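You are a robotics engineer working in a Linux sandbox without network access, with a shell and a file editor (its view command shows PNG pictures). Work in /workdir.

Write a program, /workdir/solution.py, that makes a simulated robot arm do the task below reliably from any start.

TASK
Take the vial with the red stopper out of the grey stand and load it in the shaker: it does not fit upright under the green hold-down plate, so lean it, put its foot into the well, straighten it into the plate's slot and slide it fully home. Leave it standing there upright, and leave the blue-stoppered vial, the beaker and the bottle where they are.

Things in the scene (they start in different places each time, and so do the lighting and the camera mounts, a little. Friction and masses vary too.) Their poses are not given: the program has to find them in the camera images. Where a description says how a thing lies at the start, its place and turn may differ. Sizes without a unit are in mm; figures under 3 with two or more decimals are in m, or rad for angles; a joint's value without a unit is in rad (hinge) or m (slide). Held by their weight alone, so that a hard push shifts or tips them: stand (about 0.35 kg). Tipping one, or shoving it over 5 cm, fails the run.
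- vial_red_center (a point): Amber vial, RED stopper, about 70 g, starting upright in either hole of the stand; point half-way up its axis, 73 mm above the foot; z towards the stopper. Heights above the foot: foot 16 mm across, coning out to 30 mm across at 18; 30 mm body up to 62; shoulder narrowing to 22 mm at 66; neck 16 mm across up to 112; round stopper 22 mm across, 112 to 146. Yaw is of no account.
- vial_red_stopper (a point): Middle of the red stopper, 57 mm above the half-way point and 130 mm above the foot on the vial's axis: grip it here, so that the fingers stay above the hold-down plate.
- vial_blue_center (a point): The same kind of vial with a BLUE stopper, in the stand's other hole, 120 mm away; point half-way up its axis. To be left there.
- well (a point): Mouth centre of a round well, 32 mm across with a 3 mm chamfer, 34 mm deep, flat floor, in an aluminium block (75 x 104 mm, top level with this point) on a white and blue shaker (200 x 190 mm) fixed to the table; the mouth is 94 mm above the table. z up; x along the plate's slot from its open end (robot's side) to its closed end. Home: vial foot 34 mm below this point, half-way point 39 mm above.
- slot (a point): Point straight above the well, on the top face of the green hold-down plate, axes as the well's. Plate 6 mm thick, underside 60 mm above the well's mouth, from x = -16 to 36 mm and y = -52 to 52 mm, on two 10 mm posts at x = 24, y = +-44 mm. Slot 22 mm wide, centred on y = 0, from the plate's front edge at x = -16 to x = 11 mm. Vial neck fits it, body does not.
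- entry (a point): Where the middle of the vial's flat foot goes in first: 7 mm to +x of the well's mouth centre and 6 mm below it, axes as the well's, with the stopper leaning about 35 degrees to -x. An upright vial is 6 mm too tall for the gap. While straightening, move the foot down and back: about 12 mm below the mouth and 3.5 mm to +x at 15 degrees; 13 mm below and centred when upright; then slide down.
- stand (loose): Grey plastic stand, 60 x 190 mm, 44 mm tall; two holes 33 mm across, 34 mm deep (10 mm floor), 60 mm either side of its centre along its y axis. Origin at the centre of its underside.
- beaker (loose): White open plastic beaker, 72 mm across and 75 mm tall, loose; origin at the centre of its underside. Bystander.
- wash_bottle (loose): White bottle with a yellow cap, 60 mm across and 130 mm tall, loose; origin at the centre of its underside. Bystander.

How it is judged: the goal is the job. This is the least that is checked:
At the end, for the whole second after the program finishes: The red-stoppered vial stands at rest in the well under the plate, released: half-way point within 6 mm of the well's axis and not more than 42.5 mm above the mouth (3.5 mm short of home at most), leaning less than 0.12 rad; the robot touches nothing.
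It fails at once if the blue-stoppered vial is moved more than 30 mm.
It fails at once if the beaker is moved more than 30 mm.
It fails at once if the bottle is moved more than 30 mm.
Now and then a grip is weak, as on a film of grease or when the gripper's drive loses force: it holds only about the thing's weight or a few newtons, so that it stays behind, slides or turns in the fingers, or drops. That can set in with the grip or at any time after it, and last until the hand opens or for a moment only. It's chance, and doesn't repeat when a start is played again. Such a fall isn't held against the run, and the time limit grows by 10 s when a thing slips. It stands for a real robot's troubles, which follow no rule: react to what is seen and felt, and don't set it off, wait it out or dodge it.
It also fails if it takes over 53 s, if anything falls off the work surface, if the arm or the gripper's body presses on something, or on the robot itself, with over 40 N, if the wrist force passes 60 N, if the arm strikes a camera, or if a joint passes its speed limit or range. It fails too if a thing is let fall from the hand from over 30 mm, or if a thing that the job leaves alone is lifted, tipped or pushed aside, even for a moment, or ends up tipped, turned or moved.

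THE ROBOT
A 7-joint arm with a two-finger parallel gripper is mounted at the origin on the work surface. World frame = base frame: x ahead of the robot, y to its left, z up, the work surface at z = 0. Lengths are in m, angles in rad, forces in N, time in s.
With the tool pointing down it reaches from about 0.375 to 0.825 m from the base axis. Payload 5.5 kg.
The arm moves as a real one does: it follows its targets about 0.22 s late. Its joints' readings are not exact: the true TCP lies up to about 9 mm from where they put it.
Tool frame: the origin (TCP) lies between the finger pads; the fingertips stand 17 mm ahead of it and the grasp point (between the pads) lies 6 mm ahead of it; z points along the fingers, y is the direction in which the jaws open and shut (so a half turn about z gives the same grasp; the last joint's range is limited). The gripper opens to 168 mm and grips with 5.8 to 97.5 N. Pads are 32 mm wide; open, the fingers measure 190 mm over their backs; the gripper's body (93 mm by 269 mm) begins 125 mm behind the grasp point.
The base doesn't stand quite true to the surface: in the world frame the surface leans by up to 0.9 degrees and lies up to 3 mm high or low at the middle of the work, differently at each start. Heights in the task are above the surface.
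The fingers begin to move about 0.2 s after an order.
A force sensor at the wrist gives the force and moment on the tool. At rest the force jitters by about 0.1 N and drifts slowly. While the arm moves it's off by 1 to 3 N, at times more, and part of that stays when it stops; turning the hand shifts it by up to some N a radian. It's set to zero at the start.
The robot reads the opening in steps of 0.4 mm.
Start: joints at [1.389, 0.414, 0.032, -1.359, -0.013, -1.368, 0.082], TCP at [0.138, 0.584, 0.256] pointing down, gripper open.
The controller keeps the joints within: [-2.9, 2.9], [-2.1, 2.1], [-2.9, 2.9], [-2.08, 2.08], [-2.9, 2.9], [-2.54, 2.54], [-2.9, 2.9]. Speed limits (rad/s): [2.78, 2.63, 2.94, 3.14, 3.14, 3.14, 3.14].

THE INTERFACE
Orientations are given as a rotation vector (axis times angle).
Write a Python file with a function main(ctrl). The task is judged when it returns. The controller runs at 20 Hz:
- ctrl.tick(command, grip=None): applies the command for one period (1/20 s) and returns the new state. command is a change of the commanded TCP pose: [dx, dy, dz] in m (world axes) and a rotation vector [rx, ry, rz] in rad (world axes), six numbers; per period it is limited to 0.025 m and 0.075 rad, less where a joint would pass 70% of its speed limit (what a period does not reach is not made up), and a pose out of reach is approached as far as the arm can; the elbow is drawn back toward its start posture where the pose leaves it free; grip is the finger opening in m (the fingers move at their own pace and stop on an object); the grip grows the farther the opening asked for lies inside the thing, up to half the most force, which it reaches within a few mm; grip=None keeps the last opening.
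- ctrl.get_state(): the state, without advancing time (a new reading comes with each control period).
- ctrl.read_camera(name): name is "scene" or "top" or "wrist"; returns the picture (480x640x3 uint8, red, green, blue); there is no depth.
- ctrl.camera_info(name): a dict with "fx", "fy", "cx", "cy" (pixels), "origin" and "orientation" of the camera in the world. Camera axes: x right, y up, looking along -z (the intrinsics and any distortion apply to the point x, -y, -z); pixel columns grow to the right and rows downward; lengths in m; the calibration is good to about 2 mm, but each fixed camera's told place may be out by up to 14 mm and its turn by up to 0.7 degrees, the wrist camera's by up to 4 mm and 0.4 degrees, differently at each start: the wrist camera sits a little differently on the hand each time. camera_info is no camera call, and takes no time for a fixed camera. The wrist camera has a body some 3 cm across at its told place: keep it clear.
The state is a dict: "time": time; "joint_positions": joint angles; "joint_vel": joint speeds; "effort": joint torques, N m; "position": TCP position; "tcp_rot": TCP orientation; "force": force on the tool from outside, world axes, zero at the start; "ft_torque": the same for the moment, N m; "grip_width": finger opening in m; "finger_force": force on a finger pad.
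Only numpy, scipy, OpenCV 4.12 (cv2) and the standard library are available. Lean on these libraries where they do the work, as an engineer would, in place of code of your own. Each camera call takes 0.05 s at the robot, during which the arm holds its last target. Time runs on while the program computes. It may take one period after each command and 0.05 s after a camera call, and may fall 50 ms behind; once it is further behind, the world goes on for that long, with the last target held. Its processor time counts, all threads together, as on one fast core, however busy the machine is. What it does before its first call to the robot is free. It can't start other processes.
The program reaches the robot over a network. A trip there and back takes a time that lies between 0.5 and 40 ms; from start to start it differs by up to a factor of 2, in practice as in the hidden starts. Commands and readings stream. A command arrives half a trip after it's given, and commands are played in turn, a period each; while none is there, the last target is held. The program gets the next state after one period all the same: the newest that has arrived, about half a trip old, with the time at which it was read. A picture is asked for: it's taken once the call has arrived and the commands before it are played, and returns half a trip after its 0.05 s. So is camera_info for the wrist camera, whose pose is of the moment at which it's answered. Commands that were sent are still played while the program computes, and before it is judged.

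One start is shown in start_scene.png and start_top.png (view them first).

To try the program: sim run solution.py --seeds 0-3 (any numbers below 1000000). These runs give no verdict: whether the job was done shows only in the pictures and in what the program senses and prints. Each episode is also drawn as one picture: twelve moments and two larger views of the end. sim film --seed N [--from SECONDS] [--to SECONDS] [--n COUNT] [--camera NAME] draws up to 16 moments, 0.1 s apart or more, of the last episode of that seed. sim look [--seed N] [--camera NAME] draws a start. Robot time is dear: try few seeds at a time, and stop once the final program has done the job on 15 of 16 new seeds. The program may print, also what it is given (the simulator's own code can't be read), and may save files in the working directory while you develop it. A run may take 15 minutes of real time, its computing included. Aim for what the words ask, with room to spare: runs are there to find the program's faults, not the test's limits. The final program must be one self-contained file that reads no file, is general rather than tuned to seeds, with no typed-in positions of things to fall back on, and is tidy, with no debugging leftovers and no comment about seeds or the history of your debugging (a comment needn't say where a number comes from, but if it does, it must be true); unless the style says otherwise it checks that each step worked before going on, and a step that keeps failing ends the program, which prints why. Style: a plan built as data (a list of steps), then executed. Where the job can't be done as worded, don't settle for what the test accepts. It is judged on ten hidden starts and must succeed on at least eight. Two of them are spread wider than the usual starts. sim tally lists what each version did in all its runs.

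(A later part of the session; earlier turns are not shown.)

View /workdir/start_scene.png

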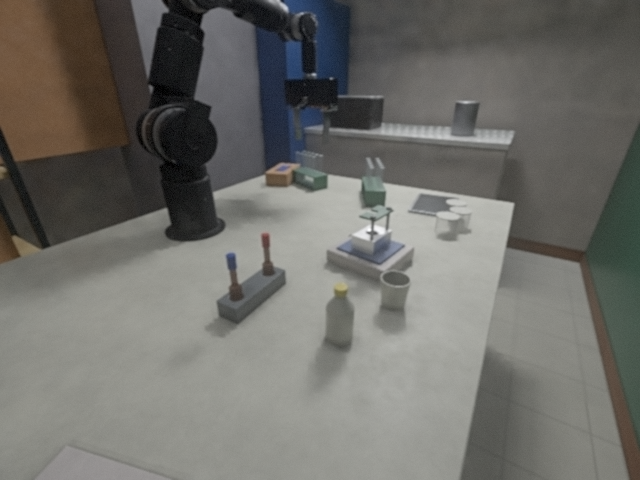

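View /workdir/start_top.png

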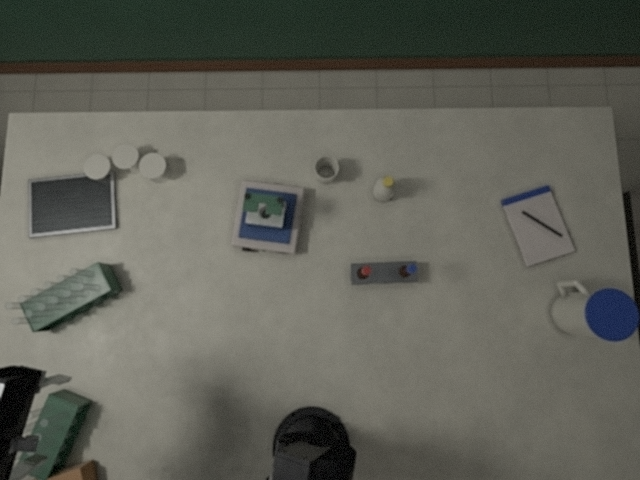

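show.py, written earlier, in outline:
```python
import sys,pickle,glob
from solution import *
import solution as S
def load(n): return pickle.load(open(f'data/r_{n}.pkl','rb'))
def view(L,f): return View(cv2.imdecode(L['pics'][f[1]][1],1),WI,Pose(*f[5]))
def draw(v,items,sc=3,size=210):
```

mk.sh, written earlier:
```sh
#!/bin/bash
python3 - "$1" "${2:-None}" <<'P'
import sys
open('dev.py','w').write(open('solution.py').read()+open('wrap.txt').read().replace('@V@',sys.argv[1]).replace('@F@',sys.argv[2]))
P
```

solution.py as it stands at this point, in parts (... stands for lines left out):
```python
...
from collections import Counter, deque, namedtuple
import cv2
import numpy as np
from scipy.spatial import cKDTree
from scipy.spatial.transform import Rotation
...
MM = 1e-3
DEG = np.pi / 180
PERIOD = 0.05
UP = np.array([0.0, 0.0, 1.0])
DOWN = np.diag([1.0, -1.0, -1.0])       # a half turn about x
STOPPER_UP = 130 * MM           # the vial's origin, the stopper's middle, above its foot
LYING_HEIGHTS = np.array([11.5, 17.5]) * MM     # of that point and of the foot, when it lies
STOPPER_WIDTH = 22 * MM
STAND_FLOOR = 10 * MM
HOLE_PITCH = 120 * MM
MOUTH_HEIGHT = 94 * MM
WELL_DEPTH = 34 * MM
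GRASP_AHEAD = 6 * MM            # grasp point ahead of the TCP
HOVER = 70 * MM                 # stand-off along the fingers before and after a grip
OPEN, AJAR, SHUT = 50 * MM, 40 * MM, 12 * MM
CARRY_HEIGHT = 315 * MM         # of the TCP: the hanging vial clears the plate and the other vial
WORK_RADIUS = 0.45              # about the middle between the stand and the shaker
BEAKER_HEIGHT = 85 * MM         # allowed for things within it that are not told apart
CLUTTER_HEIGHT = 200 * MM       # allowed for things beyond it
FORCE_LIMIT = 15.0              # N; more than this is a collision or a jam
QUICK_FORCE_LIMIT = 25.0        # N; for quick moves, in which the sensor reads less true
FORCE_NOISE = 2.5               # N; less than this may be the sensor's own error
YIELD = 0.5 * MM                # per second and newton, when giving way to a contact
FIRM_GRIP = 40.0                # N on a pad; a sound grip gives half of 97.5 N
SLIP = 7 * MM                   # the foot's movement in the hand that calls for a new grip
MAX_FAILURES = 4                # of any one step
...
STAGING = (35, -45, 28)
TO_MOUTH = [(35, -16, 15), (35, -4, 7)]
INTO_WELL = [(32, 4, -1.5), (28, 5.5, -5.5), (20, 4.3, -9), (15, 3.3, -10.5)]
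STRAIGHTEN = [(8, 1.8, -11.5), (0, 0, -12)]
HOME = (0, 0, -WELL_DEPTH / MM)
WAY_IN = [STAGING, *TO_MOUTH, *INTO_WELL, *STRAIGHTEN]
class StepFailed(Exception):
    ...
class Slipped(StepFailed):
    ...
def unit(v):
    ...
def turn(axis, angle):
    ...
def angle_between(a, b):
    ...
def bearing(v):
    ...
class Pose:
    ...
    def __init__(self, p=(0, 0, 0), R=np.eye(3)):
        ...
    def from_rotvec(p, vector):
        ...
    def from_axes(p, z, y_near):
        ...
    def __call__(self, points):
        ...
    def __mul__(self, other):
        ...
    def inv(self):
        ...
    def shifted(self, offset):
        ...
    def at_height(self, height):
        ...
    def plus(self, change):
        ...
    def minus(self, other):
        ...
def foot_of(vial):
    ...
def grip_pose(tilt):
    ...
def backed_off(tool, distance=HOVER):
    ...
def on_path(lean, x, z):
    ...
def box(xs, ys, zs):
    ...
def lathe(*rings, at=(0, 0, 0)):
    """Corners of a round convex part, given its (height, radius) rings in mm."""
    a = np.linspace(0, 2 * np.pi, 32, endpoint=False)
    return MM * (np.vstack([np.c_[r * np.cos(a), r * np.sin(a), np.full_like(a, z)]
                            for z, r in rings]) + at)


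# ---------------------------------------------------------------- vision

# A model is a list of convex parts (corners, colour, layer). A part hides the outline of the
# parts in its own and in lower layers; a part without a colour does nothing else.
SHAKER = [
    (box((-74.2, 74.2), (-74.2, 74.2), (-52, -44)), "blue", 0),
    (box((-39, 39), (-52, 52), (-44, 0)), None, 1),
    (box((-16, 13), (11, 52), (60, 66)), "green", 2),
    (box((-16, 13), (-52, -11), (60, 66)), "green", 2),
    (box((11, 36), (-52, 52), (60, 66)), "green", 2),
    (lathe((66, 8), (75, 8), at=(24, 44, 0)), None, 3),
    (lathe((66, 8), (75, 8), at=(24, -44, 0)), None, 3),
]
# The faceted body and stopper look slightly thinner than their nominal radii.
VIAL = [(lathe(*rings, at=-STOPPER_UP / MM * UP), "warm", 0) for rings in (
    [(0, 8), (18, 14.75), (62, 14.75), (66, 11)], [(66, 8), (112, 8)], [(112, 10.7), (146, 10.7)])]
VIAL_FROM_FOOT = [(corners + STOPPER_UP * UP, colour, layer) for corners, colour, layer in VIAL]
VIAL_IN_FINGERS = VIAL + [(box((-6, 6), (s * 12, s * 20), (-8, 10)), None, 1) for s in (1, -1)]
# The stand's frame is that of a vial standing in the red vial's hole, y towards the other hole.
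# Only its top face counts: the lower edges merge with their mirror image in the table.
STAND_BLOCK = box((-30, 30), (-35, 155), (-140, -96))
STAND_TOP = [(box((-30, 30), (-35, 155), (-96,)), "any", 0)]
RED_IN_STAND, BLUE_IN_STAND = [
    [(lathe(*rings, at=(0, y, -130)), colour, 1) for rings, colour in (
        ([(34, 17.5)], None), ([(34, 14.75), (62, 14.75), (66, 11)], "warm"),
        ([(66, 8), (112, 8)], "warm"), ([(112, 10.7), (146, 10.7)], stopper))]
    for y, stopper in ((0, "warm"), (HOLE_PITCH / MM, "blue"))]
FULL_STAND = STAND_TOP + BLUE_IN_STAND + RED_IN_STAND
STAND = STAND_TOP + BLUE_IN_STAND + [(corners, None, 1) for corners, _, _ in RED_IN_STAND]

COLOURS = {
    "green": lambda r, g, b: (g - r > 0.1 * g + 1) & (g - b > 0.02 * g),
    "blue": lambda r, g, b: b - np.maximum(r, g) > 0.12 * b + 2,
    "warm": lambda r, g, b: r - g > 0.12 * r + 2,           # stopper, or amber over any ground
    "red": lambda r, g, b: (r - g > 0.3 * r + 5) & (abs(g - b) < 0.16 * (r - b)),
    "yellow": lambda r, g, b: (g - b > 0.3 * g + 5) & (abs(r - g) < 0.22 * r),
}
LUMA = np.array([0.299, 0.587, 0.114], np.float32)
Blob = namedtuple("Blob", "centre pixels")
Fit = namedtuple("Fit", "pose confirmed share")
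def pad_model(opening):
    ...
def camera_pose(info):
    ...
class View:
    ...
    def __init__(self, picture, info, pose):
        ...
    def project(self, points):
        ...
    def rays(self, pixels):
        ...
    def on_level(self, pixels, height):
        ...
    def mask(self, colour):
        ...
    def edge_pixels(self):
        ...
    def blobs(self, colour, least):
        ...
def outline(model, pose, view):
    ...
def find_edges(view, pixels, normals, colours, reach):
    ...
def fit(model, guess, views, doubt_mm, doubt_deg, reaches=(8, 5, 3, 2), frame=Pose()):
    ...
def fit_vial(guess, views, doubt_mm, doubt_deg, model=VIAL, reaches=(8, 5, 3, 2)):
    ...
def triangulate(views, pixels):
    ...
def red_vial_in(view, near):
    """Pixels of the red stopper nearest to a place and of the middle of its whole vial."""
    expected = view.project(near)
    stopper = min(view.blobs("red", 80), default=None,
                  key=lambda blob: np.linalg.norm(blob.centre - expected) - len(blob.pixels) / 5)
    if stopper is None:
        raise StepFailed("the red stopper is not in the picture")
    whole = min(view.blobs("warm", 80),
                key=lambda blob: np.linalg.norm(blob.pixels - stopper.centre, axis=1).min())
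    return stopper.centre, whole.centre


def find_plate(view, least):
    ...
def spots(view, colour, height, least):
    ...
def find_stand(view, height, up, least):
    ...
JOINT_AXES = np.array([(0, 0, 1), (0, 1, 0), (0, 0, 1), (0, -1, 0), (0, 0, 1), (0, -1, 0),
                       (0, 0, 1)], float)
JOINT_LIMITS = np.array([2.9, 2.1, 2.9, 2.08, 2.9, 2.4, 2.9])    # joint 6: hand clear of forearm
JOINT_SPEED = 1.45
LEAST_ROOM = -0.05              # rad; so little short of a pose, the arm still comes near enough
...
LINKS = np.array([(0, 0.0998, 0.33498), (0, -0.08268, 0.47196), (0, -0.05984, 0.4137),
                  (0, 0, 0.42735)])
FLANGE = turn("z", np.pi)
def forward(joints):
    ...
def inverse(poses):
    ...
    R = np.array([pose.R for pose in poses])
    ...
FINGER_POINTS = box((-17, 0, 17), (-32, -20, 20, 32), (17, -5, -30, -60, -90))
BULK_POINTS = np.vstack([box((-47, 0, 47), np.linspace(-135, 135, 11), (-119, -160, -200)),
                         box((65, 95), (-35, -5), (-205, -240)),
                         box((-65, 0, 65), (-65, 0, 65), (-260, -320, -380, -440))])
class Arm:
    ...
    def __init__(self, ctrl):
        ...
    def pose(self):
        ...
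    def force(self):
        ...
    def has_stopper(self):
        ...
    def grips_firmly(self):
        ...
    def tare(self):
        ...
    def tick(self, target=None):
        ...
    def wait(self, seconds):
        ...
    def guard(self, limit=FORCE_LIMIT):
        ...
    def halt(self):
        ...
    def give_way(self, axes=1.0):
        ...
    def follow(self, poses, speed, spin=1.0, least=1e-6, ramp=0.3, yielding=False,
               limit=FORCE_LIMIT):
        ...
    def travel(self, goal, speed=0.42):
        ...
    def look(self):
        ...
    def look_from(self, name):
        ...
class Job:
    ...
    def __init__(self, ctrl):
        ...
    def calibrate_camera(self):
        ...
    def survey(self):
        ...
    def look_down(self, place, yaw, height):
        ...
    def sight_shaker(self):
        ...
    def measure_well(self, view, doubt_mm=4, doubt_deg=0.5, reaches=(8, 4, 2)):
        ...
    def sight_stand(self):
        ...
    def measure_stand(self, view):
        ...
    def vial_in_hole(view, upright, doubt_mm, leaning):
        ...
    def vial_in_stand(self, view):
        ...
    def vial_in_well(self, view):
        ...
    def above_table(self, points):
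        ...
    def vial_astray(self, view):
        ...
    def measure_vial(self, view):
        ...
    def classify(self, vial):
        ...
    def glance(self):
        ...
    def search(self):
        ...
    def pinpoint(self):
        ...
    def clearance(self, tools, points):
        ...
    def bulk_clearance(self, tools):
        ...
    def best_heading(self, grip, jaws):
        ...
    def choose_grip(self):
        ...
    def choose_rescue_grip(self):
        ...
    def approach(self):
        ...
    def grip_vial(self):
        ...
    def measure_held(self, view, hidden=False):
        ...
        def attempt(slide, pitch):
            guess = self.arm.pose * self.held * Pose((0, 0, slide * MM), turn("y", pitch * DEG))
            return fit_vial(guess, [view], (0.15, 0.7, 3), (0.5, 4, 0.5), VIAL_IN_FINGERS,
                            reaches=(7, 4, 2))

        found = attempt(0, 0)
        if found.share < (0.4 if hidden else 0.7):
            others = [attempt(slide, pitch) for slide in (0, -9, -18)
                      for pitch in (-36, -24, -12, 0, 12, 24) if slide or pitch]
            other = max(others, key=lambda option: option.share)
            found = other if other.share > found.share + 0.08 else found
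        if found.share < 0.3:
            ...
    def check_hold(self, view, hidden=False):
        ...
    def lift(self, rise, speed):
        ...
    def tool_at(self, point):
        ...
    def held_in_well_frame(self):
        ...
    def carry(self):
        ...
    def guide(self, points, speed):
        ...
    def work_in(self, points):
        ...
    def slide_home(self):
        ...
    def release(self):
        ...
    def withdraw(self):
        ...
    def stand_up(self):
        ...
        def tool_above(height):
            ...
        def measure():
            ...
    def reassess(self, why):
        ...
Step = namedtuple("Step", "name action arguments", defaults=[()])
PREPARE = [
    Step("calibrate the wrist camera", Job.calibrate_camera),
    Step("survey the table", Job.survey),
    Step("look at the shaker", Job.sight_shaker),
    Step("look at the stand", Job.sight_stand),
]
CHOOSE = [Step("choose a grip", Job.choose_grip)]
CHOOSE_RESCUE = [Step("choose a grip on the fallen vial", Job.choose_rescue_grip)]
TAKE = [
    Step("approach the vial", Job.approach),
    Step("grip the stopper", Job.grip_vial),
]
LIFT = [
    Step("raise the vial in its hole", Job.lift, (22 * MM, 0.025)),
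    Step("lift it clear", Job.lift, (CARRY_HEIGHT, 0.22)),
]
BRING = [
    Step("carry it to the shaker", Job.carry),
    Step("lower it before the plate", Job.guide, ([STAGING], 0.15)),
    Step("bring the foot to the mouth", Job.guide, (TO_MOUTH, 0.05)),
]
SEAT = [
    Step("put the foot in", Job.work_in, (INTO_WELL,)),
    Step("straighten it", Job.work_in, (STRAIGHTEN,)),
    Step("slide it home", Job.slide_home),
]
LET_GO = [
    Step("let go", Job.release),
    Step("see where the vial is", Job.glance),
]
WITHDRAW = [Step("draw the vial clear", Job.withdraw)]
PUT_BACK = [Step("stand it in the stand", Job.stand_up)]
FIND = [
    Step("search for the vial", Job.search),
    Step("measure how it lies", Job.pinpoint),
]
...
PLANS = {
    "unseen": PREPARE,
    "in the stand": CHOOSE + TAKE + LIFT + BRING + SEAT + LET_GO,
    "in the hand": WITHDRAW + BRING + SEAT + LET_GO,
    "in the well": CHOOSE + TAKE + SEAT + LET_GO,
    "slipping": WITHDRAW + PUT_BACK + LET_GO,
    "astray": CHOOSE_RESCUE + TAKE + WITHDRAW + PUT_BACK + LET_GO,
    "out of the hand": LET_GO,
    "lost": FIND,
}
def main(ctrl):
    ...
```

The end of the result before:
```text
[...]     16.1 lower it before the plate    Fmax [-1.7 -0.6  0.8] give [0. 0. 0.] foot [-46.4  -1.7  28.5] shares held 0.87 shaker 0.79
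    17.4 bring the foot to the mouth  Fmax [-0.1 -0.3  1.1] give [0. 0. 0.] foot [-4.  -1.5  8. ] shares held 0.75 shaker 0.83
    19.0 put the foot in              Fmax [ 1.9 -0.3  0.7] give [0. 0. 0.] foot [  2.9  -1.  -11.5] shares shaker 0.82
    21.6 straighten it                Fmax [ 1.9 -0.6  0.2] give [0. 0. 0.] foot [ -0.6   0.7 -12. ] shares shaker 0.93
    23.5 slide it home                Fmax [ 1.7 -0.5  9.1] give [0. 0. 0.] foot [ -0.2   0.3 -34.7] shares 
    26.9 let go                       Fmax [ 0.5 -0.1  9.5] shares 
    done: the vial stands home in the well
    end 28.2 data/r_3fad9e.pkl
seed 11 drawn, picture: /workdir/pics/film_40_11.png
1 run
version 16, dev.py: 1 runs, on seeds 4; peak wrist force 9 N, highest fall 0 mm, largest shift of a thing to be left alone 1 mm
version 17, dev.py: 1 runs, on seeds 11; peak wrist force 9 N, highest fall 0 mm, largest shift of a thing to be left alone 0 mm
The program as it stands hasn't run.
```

```bash
cd /workdir && sim run solution.py --seeds 100-103; sim tally | tail -2
```

```text
seed 100: ran (28.42 s, 0.57 s of it while the program computed)
  peaks (forces smoothed over 0.04 s; joint_speed as a share of its limit): {'wrist_N': 10.65, 'joint_speed': 0.39}
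  printed:
    done: the vial stands home in the well
seed 101: ran (28.12 s, 0.36 s of it while the program computed)
  peaks (forces smoothed over 0.04 s; joint_speed as a share of its limit): {'wrist_N': 12.04, 'joint_speed': 0.37}
  printed:
    done: the vial stands home in the well
seed 102: ran (27.66 s, 0.31 s of it while the program computed)
  peaks (forces smoothed over 0.04 s; joint_speed as a share of its limit): {'wrist_N': 10.43, 'joint_speed': 0.34}
  printed:
    done: the vial stands home in the well
seed 103: ran (28.49 s, 0.49 s of it while the program computed)
  peaks (forces smoothed over 0.04 s; joint_speed as a share of its limit): {'wrist_N': 10.64, 'joint_speed': 0.33}
  printed:
    done: the vial stands home in the well
seed 100 drawn, picture: /workdir/pics/film_44_100.png
seed 101 drawn, picture: /workdir/pics/film_44_101.png
seed 102 drawn, picture: /workdir/pics/film_44_102.png
seed 103 drawn, picture: /workdir/pics/film_44_103.png
4 run
version 17, dev.py: 1 runs, on seeds 11; peak wrist force 9 N, highest fall 0 mm, largest shift of a thing to be left alone 0 mm
version 18, solution.py as it stands: 4 runs, on seeds 100-103; peak wrist force 12 N, highest fall 0 mm, largest shift of a thing to be left alone 2 mm
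```

```bash
cd /workdir && sim run solution.py --seeds 104-107; sim tally | tail -1
cat > ends.py <<'E'
import cv2,glob,sys,numpy as np
o=[]
for s in range(int(sys.argv[1]),int(sys.argv[2])+1):
    im=cv2.imread(sorted(glob.glob(f'pics/film_*_{s}.png'))[-1])
    t=np.hstack([im[:225,:300],im[450:675,900:],im[750:975,170:470]]);cv2.putText(t,str(s),(605,20),0,.7,(0,0,255),2);o.append(t)
h=len(o)//2
cv2.imwrite('m.png',np.hstack([np.vstack(o[:h]),np.vstack(o[h:])]))
E
python3 ends.py 100 107
```

View /workdir/m.png

```text
seed 104: ran (54.03 s, 2.12 s of it while the program computed)
  peaks (forces smoothed over 0.04 s; joint_speed as a share of its limit): {'wrist_N': 46.18, 'joint_speed': 0.45}
  printed:
    'grip the stopper' failed: the grip is weak (23.3 N)
    'grip the stopper' failed: the grip is weak (11.8 N)
    'grip the stopper' failed: the grip is weak (12.3 N)
    'lift it clear' failed: the vial's foot has moved 44 mm in the hand
    'stand it in the stand' failed: met a force of 22 N
    'stand it in the stand' failed: met a force of 18 N
    'stand it in the stand' failed: met a force of 22 N
    'stand it in the stand' failed: met a force of 19 N
    giving up: 'stand it in the stand' keeps failing
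seed 105: ran (27.3 s, 0.26 s of it while the program computed)
  peaks (forces smoothed over 0.04 s; joint_speed as a share of its limit): {'wrist_N': 11.56, 'joint_speed': 0.33}
  printed:
    done: the vial stands home in the well
seed 106: ran (27.42 s, 0.38 s of it while the program computed)
  peaks (forces smoothed over 0.04 s; joint_speed as a share of its limit): {'wrist_N': 12.6, 'joint_speed': 0.41}
  printed:
    done: the vial stands home in the well
seed 107: ran (27.19 s, 0.29 s of it while the program computed)
  peaks (forces smoothed over 0.04 s; joint_speed as a share of its limit): {'wrist_N': 10.89, 'joint_speed': 0.38}
  printed:
    done: the vial stands home in the well
seed 104 drawn, picture: /workdir/pics/film_48_104.png
seed 105 drawn, picture: /workdir/pics/film_48_105.png
seed 106 drawn, picture: /workdir/pics/film_48_106.png
seed 107 drawn, picture: /workdir/pics/film_48_107.png
4 run
version 18, solution.py as it stands: 8 runs, on seeds 100-107; peak wrist force 46 N, highest fall 2 mm, largest shift of a thing to be left alone 24 mm
```

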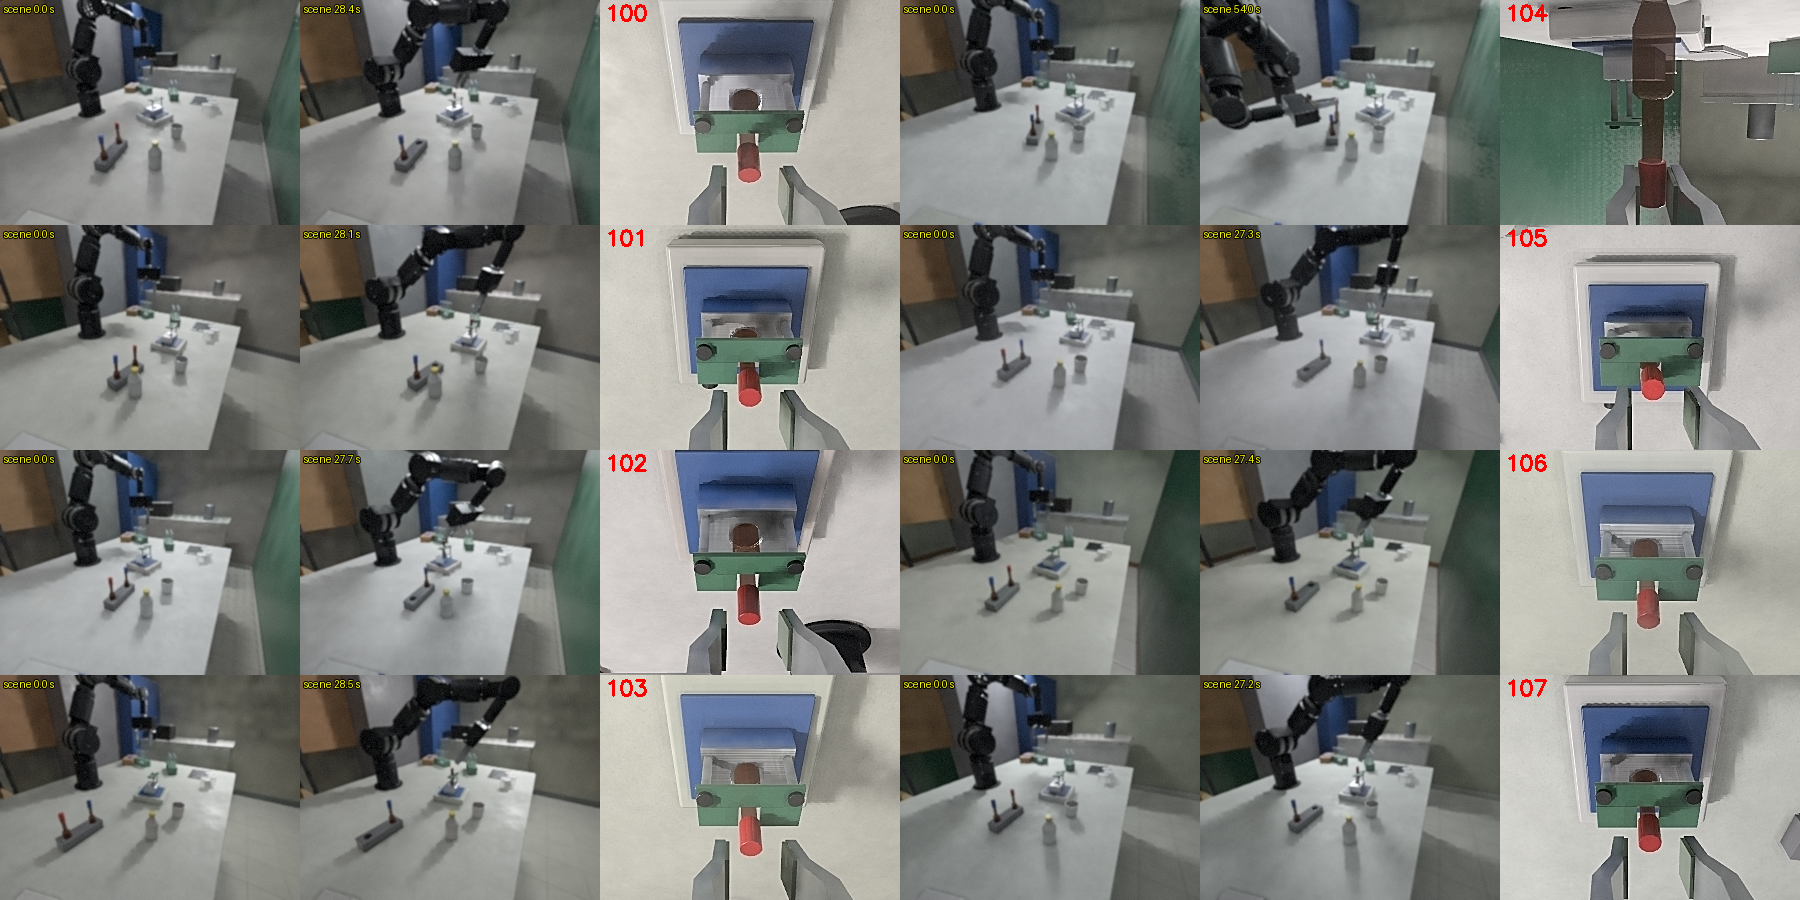

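```bash
cd /workdir && sim film --seed 104 --from 7 --to 30 --n 16 --camera wrist; sim film --seed 104 --from 19 --to 53 --n 16 --camera scene; ls -t pics | head -3
```

```text
picture: /workdir/pics/part_0_104.png
picture: /workdir/pics/part_1_104.png
part_1_104.png
part_0_104.png
film_48_107.png
```

View /workdir/pics/part_0_104.png

View /workdir/pics/part_1_104.png

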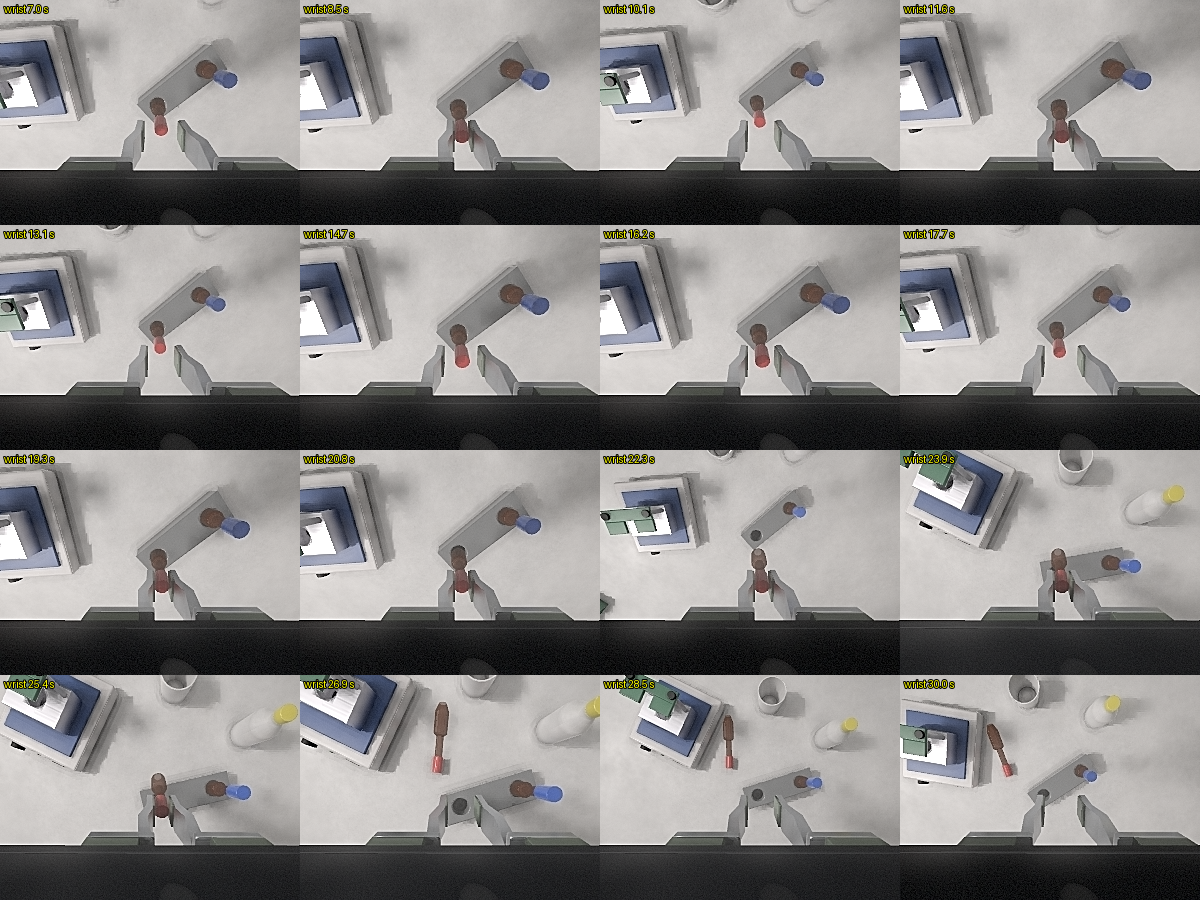

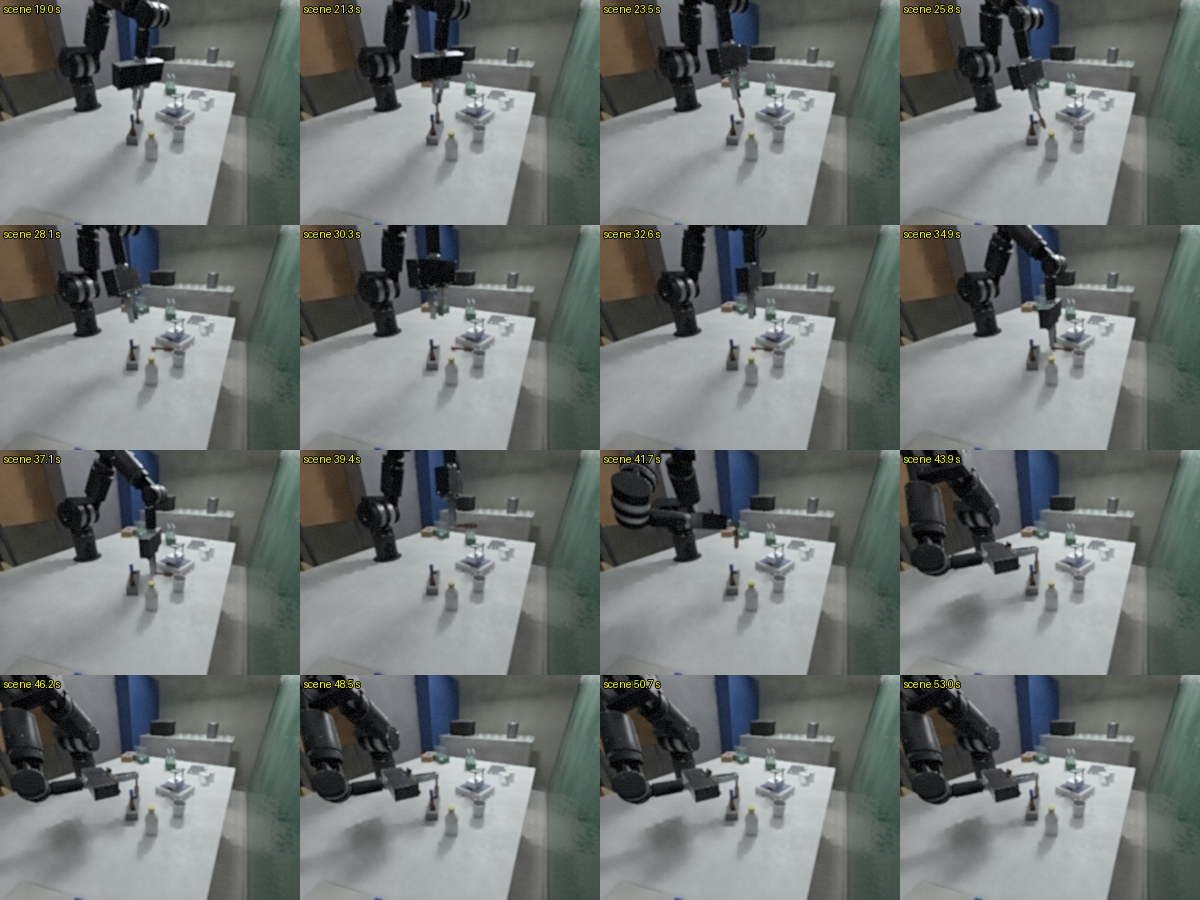

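```bash
cd /workdir && cp solution.py v18.py && ./mk.sh 1 && sim run dev.py --seeds 104
```

```text
seed 104: stopped at 53.00 s: out of time (53.0 s, 1.04 s of it while the program computed)
  peaks (forces smoothed over 0.04 s; joint_speed as a share of its limit): {'wrist_N': 2.71, 'joint_speed': 0.45}
  printed:
    0.0 look at the shaker           Fmax [ 0.2 -3.8  0.1] shares shaker 0.89
    2.7 look at the stand            Fmax [0.5 4.  2.5] shares stand 0.89
    4.4 approach the vial            Fmax [-1.3 -2.8 -0.7] shares foot 0.56 stand 0.85
    5.9 grip the stopper             Fmax [-1.4 -1.3 -0.9] give [0. 0. 0.] foot [ -66.1 -272.6  -85.6] shares foot 0.63 stand 0.87
    8.2 raise the vial in its hole   Fmax [-0.9 -1.1 -1.5] give [0. 0. 0.] foot [ -66.5 -273.3  -62.9] shares held 0.47
    9.8 lift it clear                Fmax [-0.8 -0.3 -2.7] give [0. 0. 0.] foot [-106.7 -269.4  110.8] shares held 0.48
    'lift it clear' failed: the vial's foot has moved 46 mm in the hand
    11.2 stand it in the stand        Fmax [-2.9 -0.4  0.7] give [0. 0. 0.] foot [ -66.7 -273.2  -78.7] shares held 0.51 stand 0.70
    15.2 let go                       Fmax [-0.7  0.  -2.3] shares 
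    16.6 search for the vial          Fmax [-0.4  0.9  1.7] shares 
    17.4 measure how it lies          Fmax [ 1.8  2.7 -0. ] shares vial 0.82
    20.2 approach the vial            Fmax [-1.1 -1.1 -1.9] shares vial 0.91
    23.1 grip the stopper             Fmax [ 0.4 -1.1  0.5] shares vial 0.87
    'grip the stopper' failed: the grip is weak (28.1 N)
    26.5 let go                       Fmax [-1.7  1.7 -1.4] shares 
    27.8 search for the vial          Fmax [-0.7  0.1 -2.4] shares 
    29.1 measure how it lies          Fmax [-0.4  4.1  1.1] shares vial 0.91
    31.5 approach the vial            Fmax [-0.6 -3.9  1.5] shares vial 0.88
    34.3 grip the stopper             Fmax [-0.6  0.8  1.2] give [0. 0. 0.] foot [  94.5 -134.1  -77.8] shares vial 0.87
    37.7 draw the vial clear          Fmax [-0.2  0.2 -3.6] give [0. 0. 0.] foot [  89.2 -133.   214.7] shares 
    39.6 stand it in the stand        Fmax [-0.6 -3.6 -0.8] give [0. 0. 0.] foot [ -66.2 -273.8  -78.7] shares held 0.83 stand 0.26
    45.9 let go                       Fmax [ 1.3  2.7 -1.3] shares 
    47.3 approach the vial            Fmax [-1.4  2.4  1.2] shares foot 0.49 stand 0.41
    49.8 grip the stopper             Fmax [-0.5  0.1  2. ] give [0. 0. 0.] foot [ -72.9 -278.3  -85.6] shares foot 0.59 stand 0.90
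    52.1 raise the vial in its hole   Fmax [-0.2  0.3 -0.9] give [0. 0. 0.] foot [ -74.8 -278.5  -75.6] shares 
    (legs[k] * (1 - (ends[k] - t) / spans[k])).shifted(self.given))
        ~~~~~~~~~^^^^^^^^^^^^^^^^^^^^^^^^^^^^^^^^^^^^^^^^^^^^^^^^^^^^^^^^^^^^^^^^^^^^^^^^^^^^^
      File "/workdir/dev.py", line 496, in tick
        self.state = self.ctrl.tick(target.minus(self.target), self.opening)
                     ~~~~~~~~~~~~~~^^^^^^^^^^^^^^^^^^^^^^^^^^^^^^^^^^^^^^^^^
      File "/workdir/dev.py", line 1165, in tick
        st=s.c.tick(cmd,g);s.t=st['time'];_LOG['ticks'].append((np.array(cmd),g,st,s.step));return st
    Over: ended
    
    end 53.0 data/r_80caeb.pkl
seed 104 drawn, picture: /workdir/pics/film_49_104.png
1 run
```

```bash
cd /workdir && cat > t14.py <<'E'
from show import *
L=load(sys.argv[1]);o=[];pics=sorted({f[1] for f in L['fits'] if f[0]=='held'})
for k in pics:
    F=[f for f in L['fits'] if f[0]=='held' and f[1]==k];b=max(F,key=lambda f:f[6])
    print(k,F[0][7],[round(f[6],2) for f in F])
    for f in (F[0],b):
        im=draw(view(L,f),[(VIAL_IN_FINGERS,Pose(*f[4])*Pose(*f[3]))],4,130);cv2.putText(im,'%d %s %.2f'%(k,f[7][:12],f[6]),(5,20),0,.7,(0,0,255),2);o.append(im)
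sheet(o[:8],4)
E
python3 t14.py 80caeb
```

View /workdir/m.png

```text
6 raise the vial in its hole [0.47]
7 lift it clear [0.33, 0.07, 0.31, 0.29, 0.38, 0.48, 0.09, 0.17, 0.25, 0.33, 0.18, 0.22, 0.04, 0.02, 0.03, 0.17, 0.11, 0.02]
8 stand it in the stand [0.49, 0.1, 0.26, 0.34, 0.46, 0.08, 0.31, 0.31, 0.44, 0.51, 0.45, 0.09, 0.35, 0.34, 0.44, 0.43, 0.06, 0.12]
9 stand it in the stand [0.47, 0.15, 0.29, 0.4, 0.45, 0.05, 0.25, 0.37, 0.4, 0.45, 0.43, 0.3, 0.33, 0.39, 0.41, 0.42, 0.4, 0.31]
24 stand it in the stand [0.83]
25 stand it in the stand [0.47, 0.16, 0.17, 0.47, 0.46, 0.45, 0.08, 0.46, 0.46, 0.45, 0.43, 0.42, 0.04, 0.04, 0.15, 0.14, 0.41, 0.44]
26 stand it in the stand [0.47, 0.22, 0.27, 0.47, 0.47, 0.25, 0.2, 0.46, 0.41, 0.48, 0.49, 0.48, 0.16, 0.16, 0.24, 0.21, 0.39, 0.26]
```

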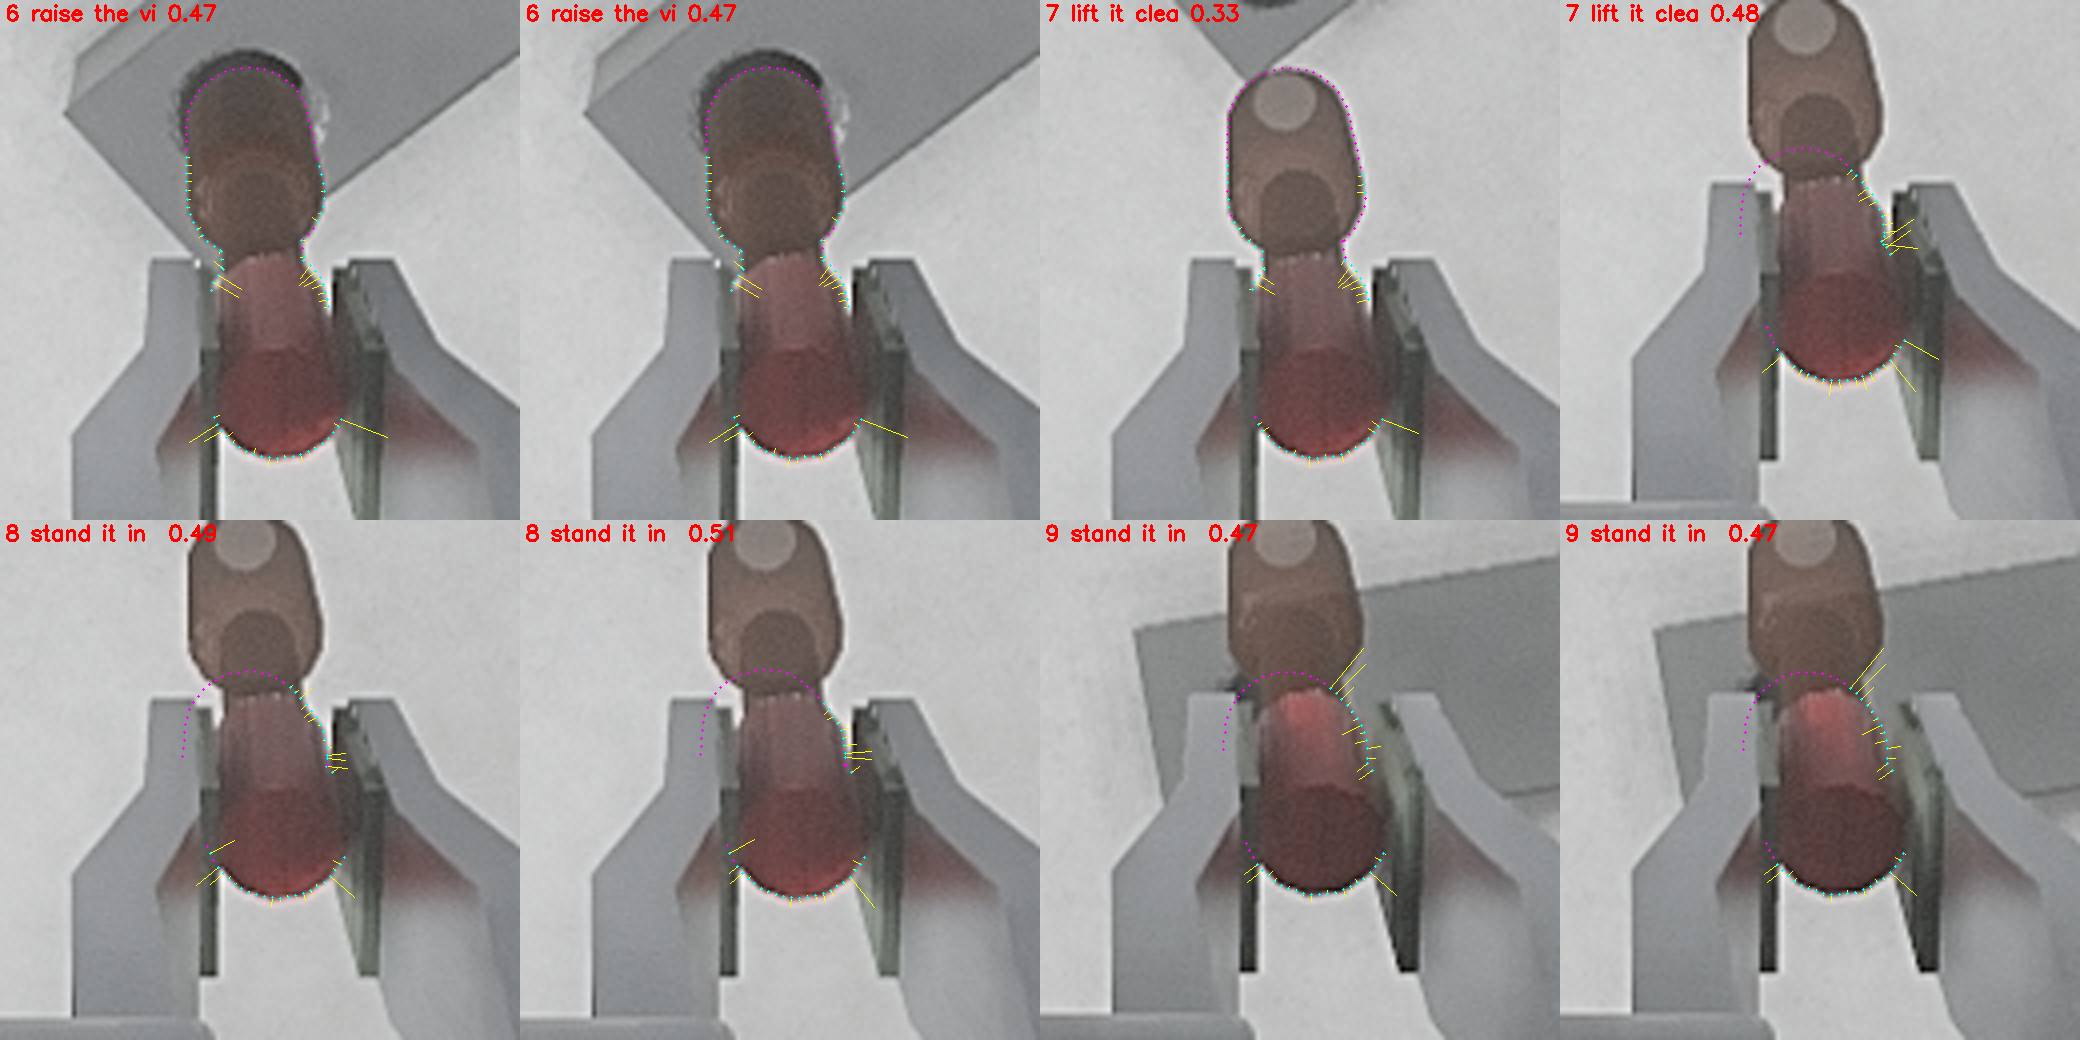

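```bash
cd /workdir && cat > t15.py <<'E'
from show import *
np.set_printoptions(precision=3)
rows=[]
for fn in sorted(glob.glob('data/r_*.pkl')):
    L=pickle.load(open(fn,'rb'));seen=set()
    for f in L['fits']:
        if f[0]!='held' or f[1] in seen or f[7].startswith('stand'): continue
        seen.add(f[1]);v=view(L,f);P=Pose(*f[4])*Pose(*f[3])
        X,n,c=outline(VIAL_IN_FINGERS,P,v);px=v.project(P(X));body=X[:,2]<-.062
        if body.sum()<5: continue
        def at(d):
            g=(px+d*n)[body].astype(np.float32)[None];r,gg,b=cv2.remap(v.rgb,g,None,cv2.INTER_LINEAR)[0].T;return (r-gg)/(r+15),(r-b)/(r+15)
        i,o=at(-2),at(3)
        rows.append((fn[7:13],f[7][:5],f[6],np.percentile(i[0],20),np.percentile(o[0],85),np.percentile(i[1],20),np.percentile(o[1],85)))
rows.sort(key=lambda r:r[3])
for r in rows[:25]: print(r[:2],np.array(r[2:]))
A=np.array([r[2:] for r in rows]);print(len(A));print(np.percentile(A,[0,5,25,50,75,95,100],axis=0))
E
python3 t15.py
```

```text
('dd266b', 'carry') [ 0.    -0.291  0.001 -0.908  0.007]
('2d15cd', 'carry') [ 0.    -0.289  0.004 -0.915  0.006]
('2f3dc7', 'carry') [ 0.258 -0.284  0.02  -0.861 -0.002]
('82935e', 'carry') [ 0.217 -0.161 -0.039 -0.525 -0.04 ]
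('3fad9e', 'bring') [ 0.745  0.066 -0.012  0.158 -0.026]
('80caeb', 'raise') [0.469 0.078 0.005 0.116 0.004]
('80caeb', 'lift ') [0.33  0.089 0.006 0.124 0.005]
('d00e00', 'lift ') [0.618 0.094 0.004 0.148 0.005]
('d00e00', 'raise') [ 0.647  0.097  0.001  0.161 -0.017]
('7c5fce', 'raise') [ 0.598  0.098 -0.001  0.126  0.003]
('0bd57d', 'lower') [ 0.691  0.109 -0.004  0.05  -0.022]
('d00e00', 'carry') [ 0.662  0.109 -0.002  0.178 -0.019]
('82935e', 'lift ') [0.719 0.113 0.009 0.161 0.007]
('cdea7f', 'lower') [ 0.761  0.114  0.004 -0.073 -0.015]
('82935e', 'lift ') [0.691 0.114 0.009 0.161 0.008]
('cdea7f', 'carry') [ 0.778  0.116  0.001  0.016 -0.   ]
('2383bd', 'bring') [ 0.744  0.116 -0.009  0.193 -0.018]
('cdea7f', 'bring') [ 0.784  0.116  0.008  0.088 -0.027]
('0bd57d', 'raise') [ 0.72   0.119 -0.     0.192 -0.009]
('0b6f3d', 'lift ') [0.619 0.12  0.006 0.167 0.005]
('d00e00', 'lower') [ 0.721  0.125  0.     0.127 -0.019]
('859b4d', 'lower') [ 0.784  0.126 -0.004  0.024 -0.005]
('0bd57d', 'lift ') [0.787 0.127 0.005 0.186 0.008]
('bcefaf', 'lift ') [0.807 0.128 0.002 0.192 0.006]
('bcefaf', 'raise') [0.761 0.128 0.003 0.196 0.004]
156
[[ 0.    -0.291 -0.043 -0.915 -0.085]
 [ 0.61   0.096 -0.024  0.048 -0.055]
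 [ 0.737  0.134 -0.003  0.161 -0.027]
 [ 0.781  0.161  0.004  0.196 -0.001]
 [ 0.807  0.18   0.009  0.244  0.006]
 [ 0.867  0.213  0.022  0.294  0.016]
 [ 0.925  0.247  0.04   0.323  0.031]]
```

```bash
cd /workdir && cat > t16.py <<'E'
from show import *
for fn in sorted(glob.glob('data/r_*.pkl'),key=lambda f:__import__('os').path.getmtime(f)):
    L=pickle.load(open(fn,'rb'));runs=[];cur=None
    for c,g,s,st in L['ticks']:
        if g is not None and g<0.02:
            if cur is None: cur=[];runs.append(cur)
            cur.append((s['time'],s['finger_force'],s['grip_width']*1e3,st))
        else: cur=None
    for r in runs:
        f=np.array([x[1] for x in r]);k=np.argmax(f>0)
        if (f[k+1:]<45).any() or f.max()<45:
            j=max(k-1,np.argmax((f<45)&(np.arange(len(f))>k))-3)
            print(fn[7:13],len(runs),'%.1f'%r[j][0],r[j][3][:8],f[j:j+22],'w %.1f'%r[min(j+6,len(r)-1)][2])
E
python3 t16.py
```

```text
0bd57d 2 9.1 grip the [48.7 48.7 48.7 36.5  6.2  2.8] w 21.9
34291a 2 12.7 carry it [0.] w 15.4
81d194 2 12.2 carry it [0.] w 15.8
67b21b 2 18.1 put the  [0.] w 26.9
2499ac 2 10.7 carry it [48.7 48.7 48.7 11.7  7.  48.8 48.7 48.7 48.7 48.7 48.7 48.7 48.7 48.7 48.7 48.7 48.7 48.7 48.7 48.7 48.7 48.7] w 21.2
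2499ac 2 19.8 straight [0.] w 26.9
47733b 2 8.6 grip the [48.7 48.7 48.7 36.5 14.9 13.4] w 21.5
2f3dc7 3 9.9 lift it  [48.7 48.7 48.7 34.3 29.2 28.6 28.5 28.5 28.5 28.5 28.5 28.5 28.5 28.5 28.5 28.5 28.5 28.5 28.5 28.5 28.5 28.5] w 21.5
2f3dc7 3 31.4 draw the [48.7 48.7 48.7 38.3 23.4 22.1 21.9 21.9 21.9 21.9 21.9 21.9 21.9 21.9 21.9 21.9 21.9 21.9 21.9 21.9 21.9 21.9] w 21.5
2f3dc7 3 43.9 grip the [ 0.   0.   0.  48.7 48.7 48.7 48.7 48.7 48.7 48.7 48.7 48.7 48.7 48.7 48.7 48.7 48.7 48.7 48.7 48.7 48.7 48.7] w 21.2
7eb02e 2 12.2 carry it [0.] w 15.8
24bcca 4 12.1 carry it [0.] w 15.4
c250f8 4 12.1 carry it [0.] w 25.8
c250f8 4 21.8 grip the [ 0.   0.1 44.6 44.5 44.5 44.5 44.5] w 17.2
c250f8 4 45.9 grip the [ 0.   0.1 44.8 44.7 44.6 44.6 44.6] w 17.2
901a30 2 13.5 carry it [0.] w 15.4
80caeb 4 26.2 grip the [48.7 48.7 48.7 36.7 28.9 28.1] w 21.5
```

```bash
cd /workdir && python3 - <<'E'
s=open('solution.py').read()
def rep(a,b):
    global s
    assert s.count(a)==1,a
    s=s.replace(a,b)
rep('''VIAL = [(lathe(*rings, at=-STOPPER_UP / MM * UP), "warm", 0) for rings in (
    [(0, 8), (18, 14.75), (62, 14.75), (66, 11)], [(66, 8), (112, 8)], [(112, 10.7), (146, 10.7)])]
''','''VIAL = [(lathe(*rings, at=-STOPPER_UP / MM * UP), colour, 0) for rings, colour in (
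    ([(0, 8), (18, 14.75), (62, 14.75), (66, 11)], "amber"), ([(66, 8), (112, 8)], "amber"),
    ([(112, 10.7), (146, 10.7)], "warm"))]
''')
rep('''(66, 11)], "warm"),
        ([(66, 8), (112, 8)], "warm"),''','''(66, 11)], "amber"),
        ([(66, 8), (112, 8)], "amber"),''')
rep('''    "warm": lambda r, g, b: r - g > 0.12 * r + 2,           # stopper, or amber over any ground
''','''    "amber": lambda r, g, b: r - g > 0.055 * r + 1,         # the glass, even when glare pales it
    "warm": lambda r, g, b: r - g > 0.12 * r + 2,           # the red stopper in any light
''')
rep('''view.blobs("warm", 80)''','''view.blobs("amber", 80)''')
rep('''            other = max(others, key=lambda option: option.share)
            found = other if other.share > found.share + 0.08 else found
''','''            # A foreshortened pose has a short outline, so its share alone would flatter it.
            better = [other for other in others if other.confirmed > found.confirmed
                      and other.share > max(0.5, found.share + 0.08)]
            found = max(better, key=lambda other: other.confirmed * other.share, default=found)
''')
open('solution.py','w').write(s)
E
cat > t17.py <<'E'
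from show import *
import v18
np.set_printoptions(precision=2)
res={}
for fn in sorted(glob.glob('data/r_*.pkl')):
    L=pickle.load(open(fn,'rb'));seen=set()
    for f in L['fits']:
        if (f[0],f[1]) in seen or f[0] not in('held','foot','stand','vial'): continue
        seen.add((f[0],f[1]));v=view(L,f);v0=v18.View(cv2.imdecode(L['pics'][f[1]][1],1),WI,Pose(*f[5]));out=[]
        for M,vv in ((v18,v0),(S,v)):
            if f[0]=='held': r=M.fit_vial(Pose(*f[4]),[vv],(0.15, 0.7, 3), (0.5, 4, 0.5),M.VIAL_IN_FINGERS,(7,4,2));p=foot_of(r.pose)
            elif f[0]=='foot': r=M.fit_vial(Pose(*f[4]),[vv],(2,2,.1),.4,M.VIAL_FROM_FOOT);p=r.pose((0,0,.13))
            elif f[0]=='vial': r=M.fit_vial(Pose(*f[4])*Pose(*f[3]),[vv],2,2);p=r.pose.p
            else:
                if not f[7].startswith(('look','appr','grip')): break
                r=M.fit(M.FULL_STAND,Pose(*f[3]),[vv],3,.4);p=r.pose.p
            out.append((r.share,p))
        if out: res.setdefault(f[0],[]).append((fn[7:13],f[7][:6],out[0][0],out[1][0],np.linalg.norm(out[0][1]-out[1][1])*1e3))
for k,R in res.items():
    A=np.array([r[2:] for r in R]);print(k,len(A));print(np.percentile(A,[0,2,10,50,90,98,100],axis=0).T)
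    for r in R:
        if abs(r[3]-r[2])>.12 or r[4]>2: print('   ',r[:2],np.array(r[2:]))
E
python3 t17.py
```

```text
stand 122
[[0.6  0.66 0.72 0.84 0.92 0.95 0.96]
 [0.6  0.65 0.71 0.84 0.92 0.94 0.96]
 [0.   0.   0.01 0.03 0.1  0.25 0.34]]
vial 128
[[0.39 0.49 0.65 0.78 0.9  0.96 0.97]
 [0.3  0.46 0.64 0.77 0.91 0.97 0.98]
 [0.   0.01 0.02 0.13 0.47 1.13 5.77]]
    ('2f3dc7', 'see wh') [0.39 0.3  5.77]
held 179
[[0.   0.   0.62 0.78 0.84 0.9  0.95]
 [0.   0.   0.61 0.79 0.9  0.93 0.95]
 [0.   0.   0.01 0.11 1.41 3.72 5.06]]
    ('0b6f3d', 'lift i') [0.62 0.83 0.07]
    ('0bd57d', 'raise ') [0.72 0.72 2.04]
    ('0bd57d', 'lower ') [0.69 0.87 0.16]
    ('231994', 'raise ') [0.8  0.71 2.22]
    ('24bcca', 'raise ') [0.77 0.71 2.51]
    ('2f3dc7', 'carry ') [0.26 0.22 3.76]
    ('7c5fce', 'raise ') [0.67 0.54 2.29]
    ('7c5fce', 'raise ') [0.62 0.47 1.46]
    ('80caeb', 'raise ') [0.47 0.81 0.25]
    ('80caeb', 'lift i') [0.33 0.84 0.34]
    ('80caeb', 'stand ') [0.49 0.38 4.31]
    ('80caeb', 'stand ') [0.47 0.46 3.69]
    ('80caeb', 'stand ') [0.47 0.62 1.1 ]
    ('80caeb', 'stand ') [0.47 0.79 0.38]
    ('82935e', 'raise ') [0.82 0.65 2.57]
    ('82935e', 'lift i') [0.72 0.91 0.25]
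    ('82935e', 'raise ') [0.78 0.71 2.65]
    ('82935e', 'lift i') [0.69 0.89 0.23]
    ('901a30', 'raise ') [0.88 0.7  3.77]
    ('9eeb90', 'stand ') [0.81 0.66 0.59]
    ('bcefaf', 'raise ') [0.76 0.79 2.22]
    ('bcefaf', 'raise ') [0.78 0.77 2.11]
    ('bff5f5', 'carry ') [0.79 0.65 1.64]
    ('bff5f5', 'bring ') [0.68 0.56 1.17]
    ('c46e9d', 'raise ') [0.87 0.7  1.86]
    ('cdea7f', 'carry ') [0.78 0.92 0.19]
    ('d00e00', 'raise ') [0.65 0.58 3.53]
    ('d00e00', 'lift i') [0.62 0.82 0.16]
    ('e3e26b', 'raise ') [0.71 0.65 5.06]
foot 57
[[0.   0.   0.29 0.54 0.76 0.8  0.82]
 [0.   0.   0.37 0.54 0.73 0.77 0.78]
 [0.   0.   0.   0.03 0.12 0.23 0.8 ]]
    ('80caeb', 'approa') [0.54 0.72 0.1 ]
    ('80caeb', 'grip t') [0.55 0.69 0.  ]
    ('80caeb', 'approa') [0.49 0.7  0.12]
```

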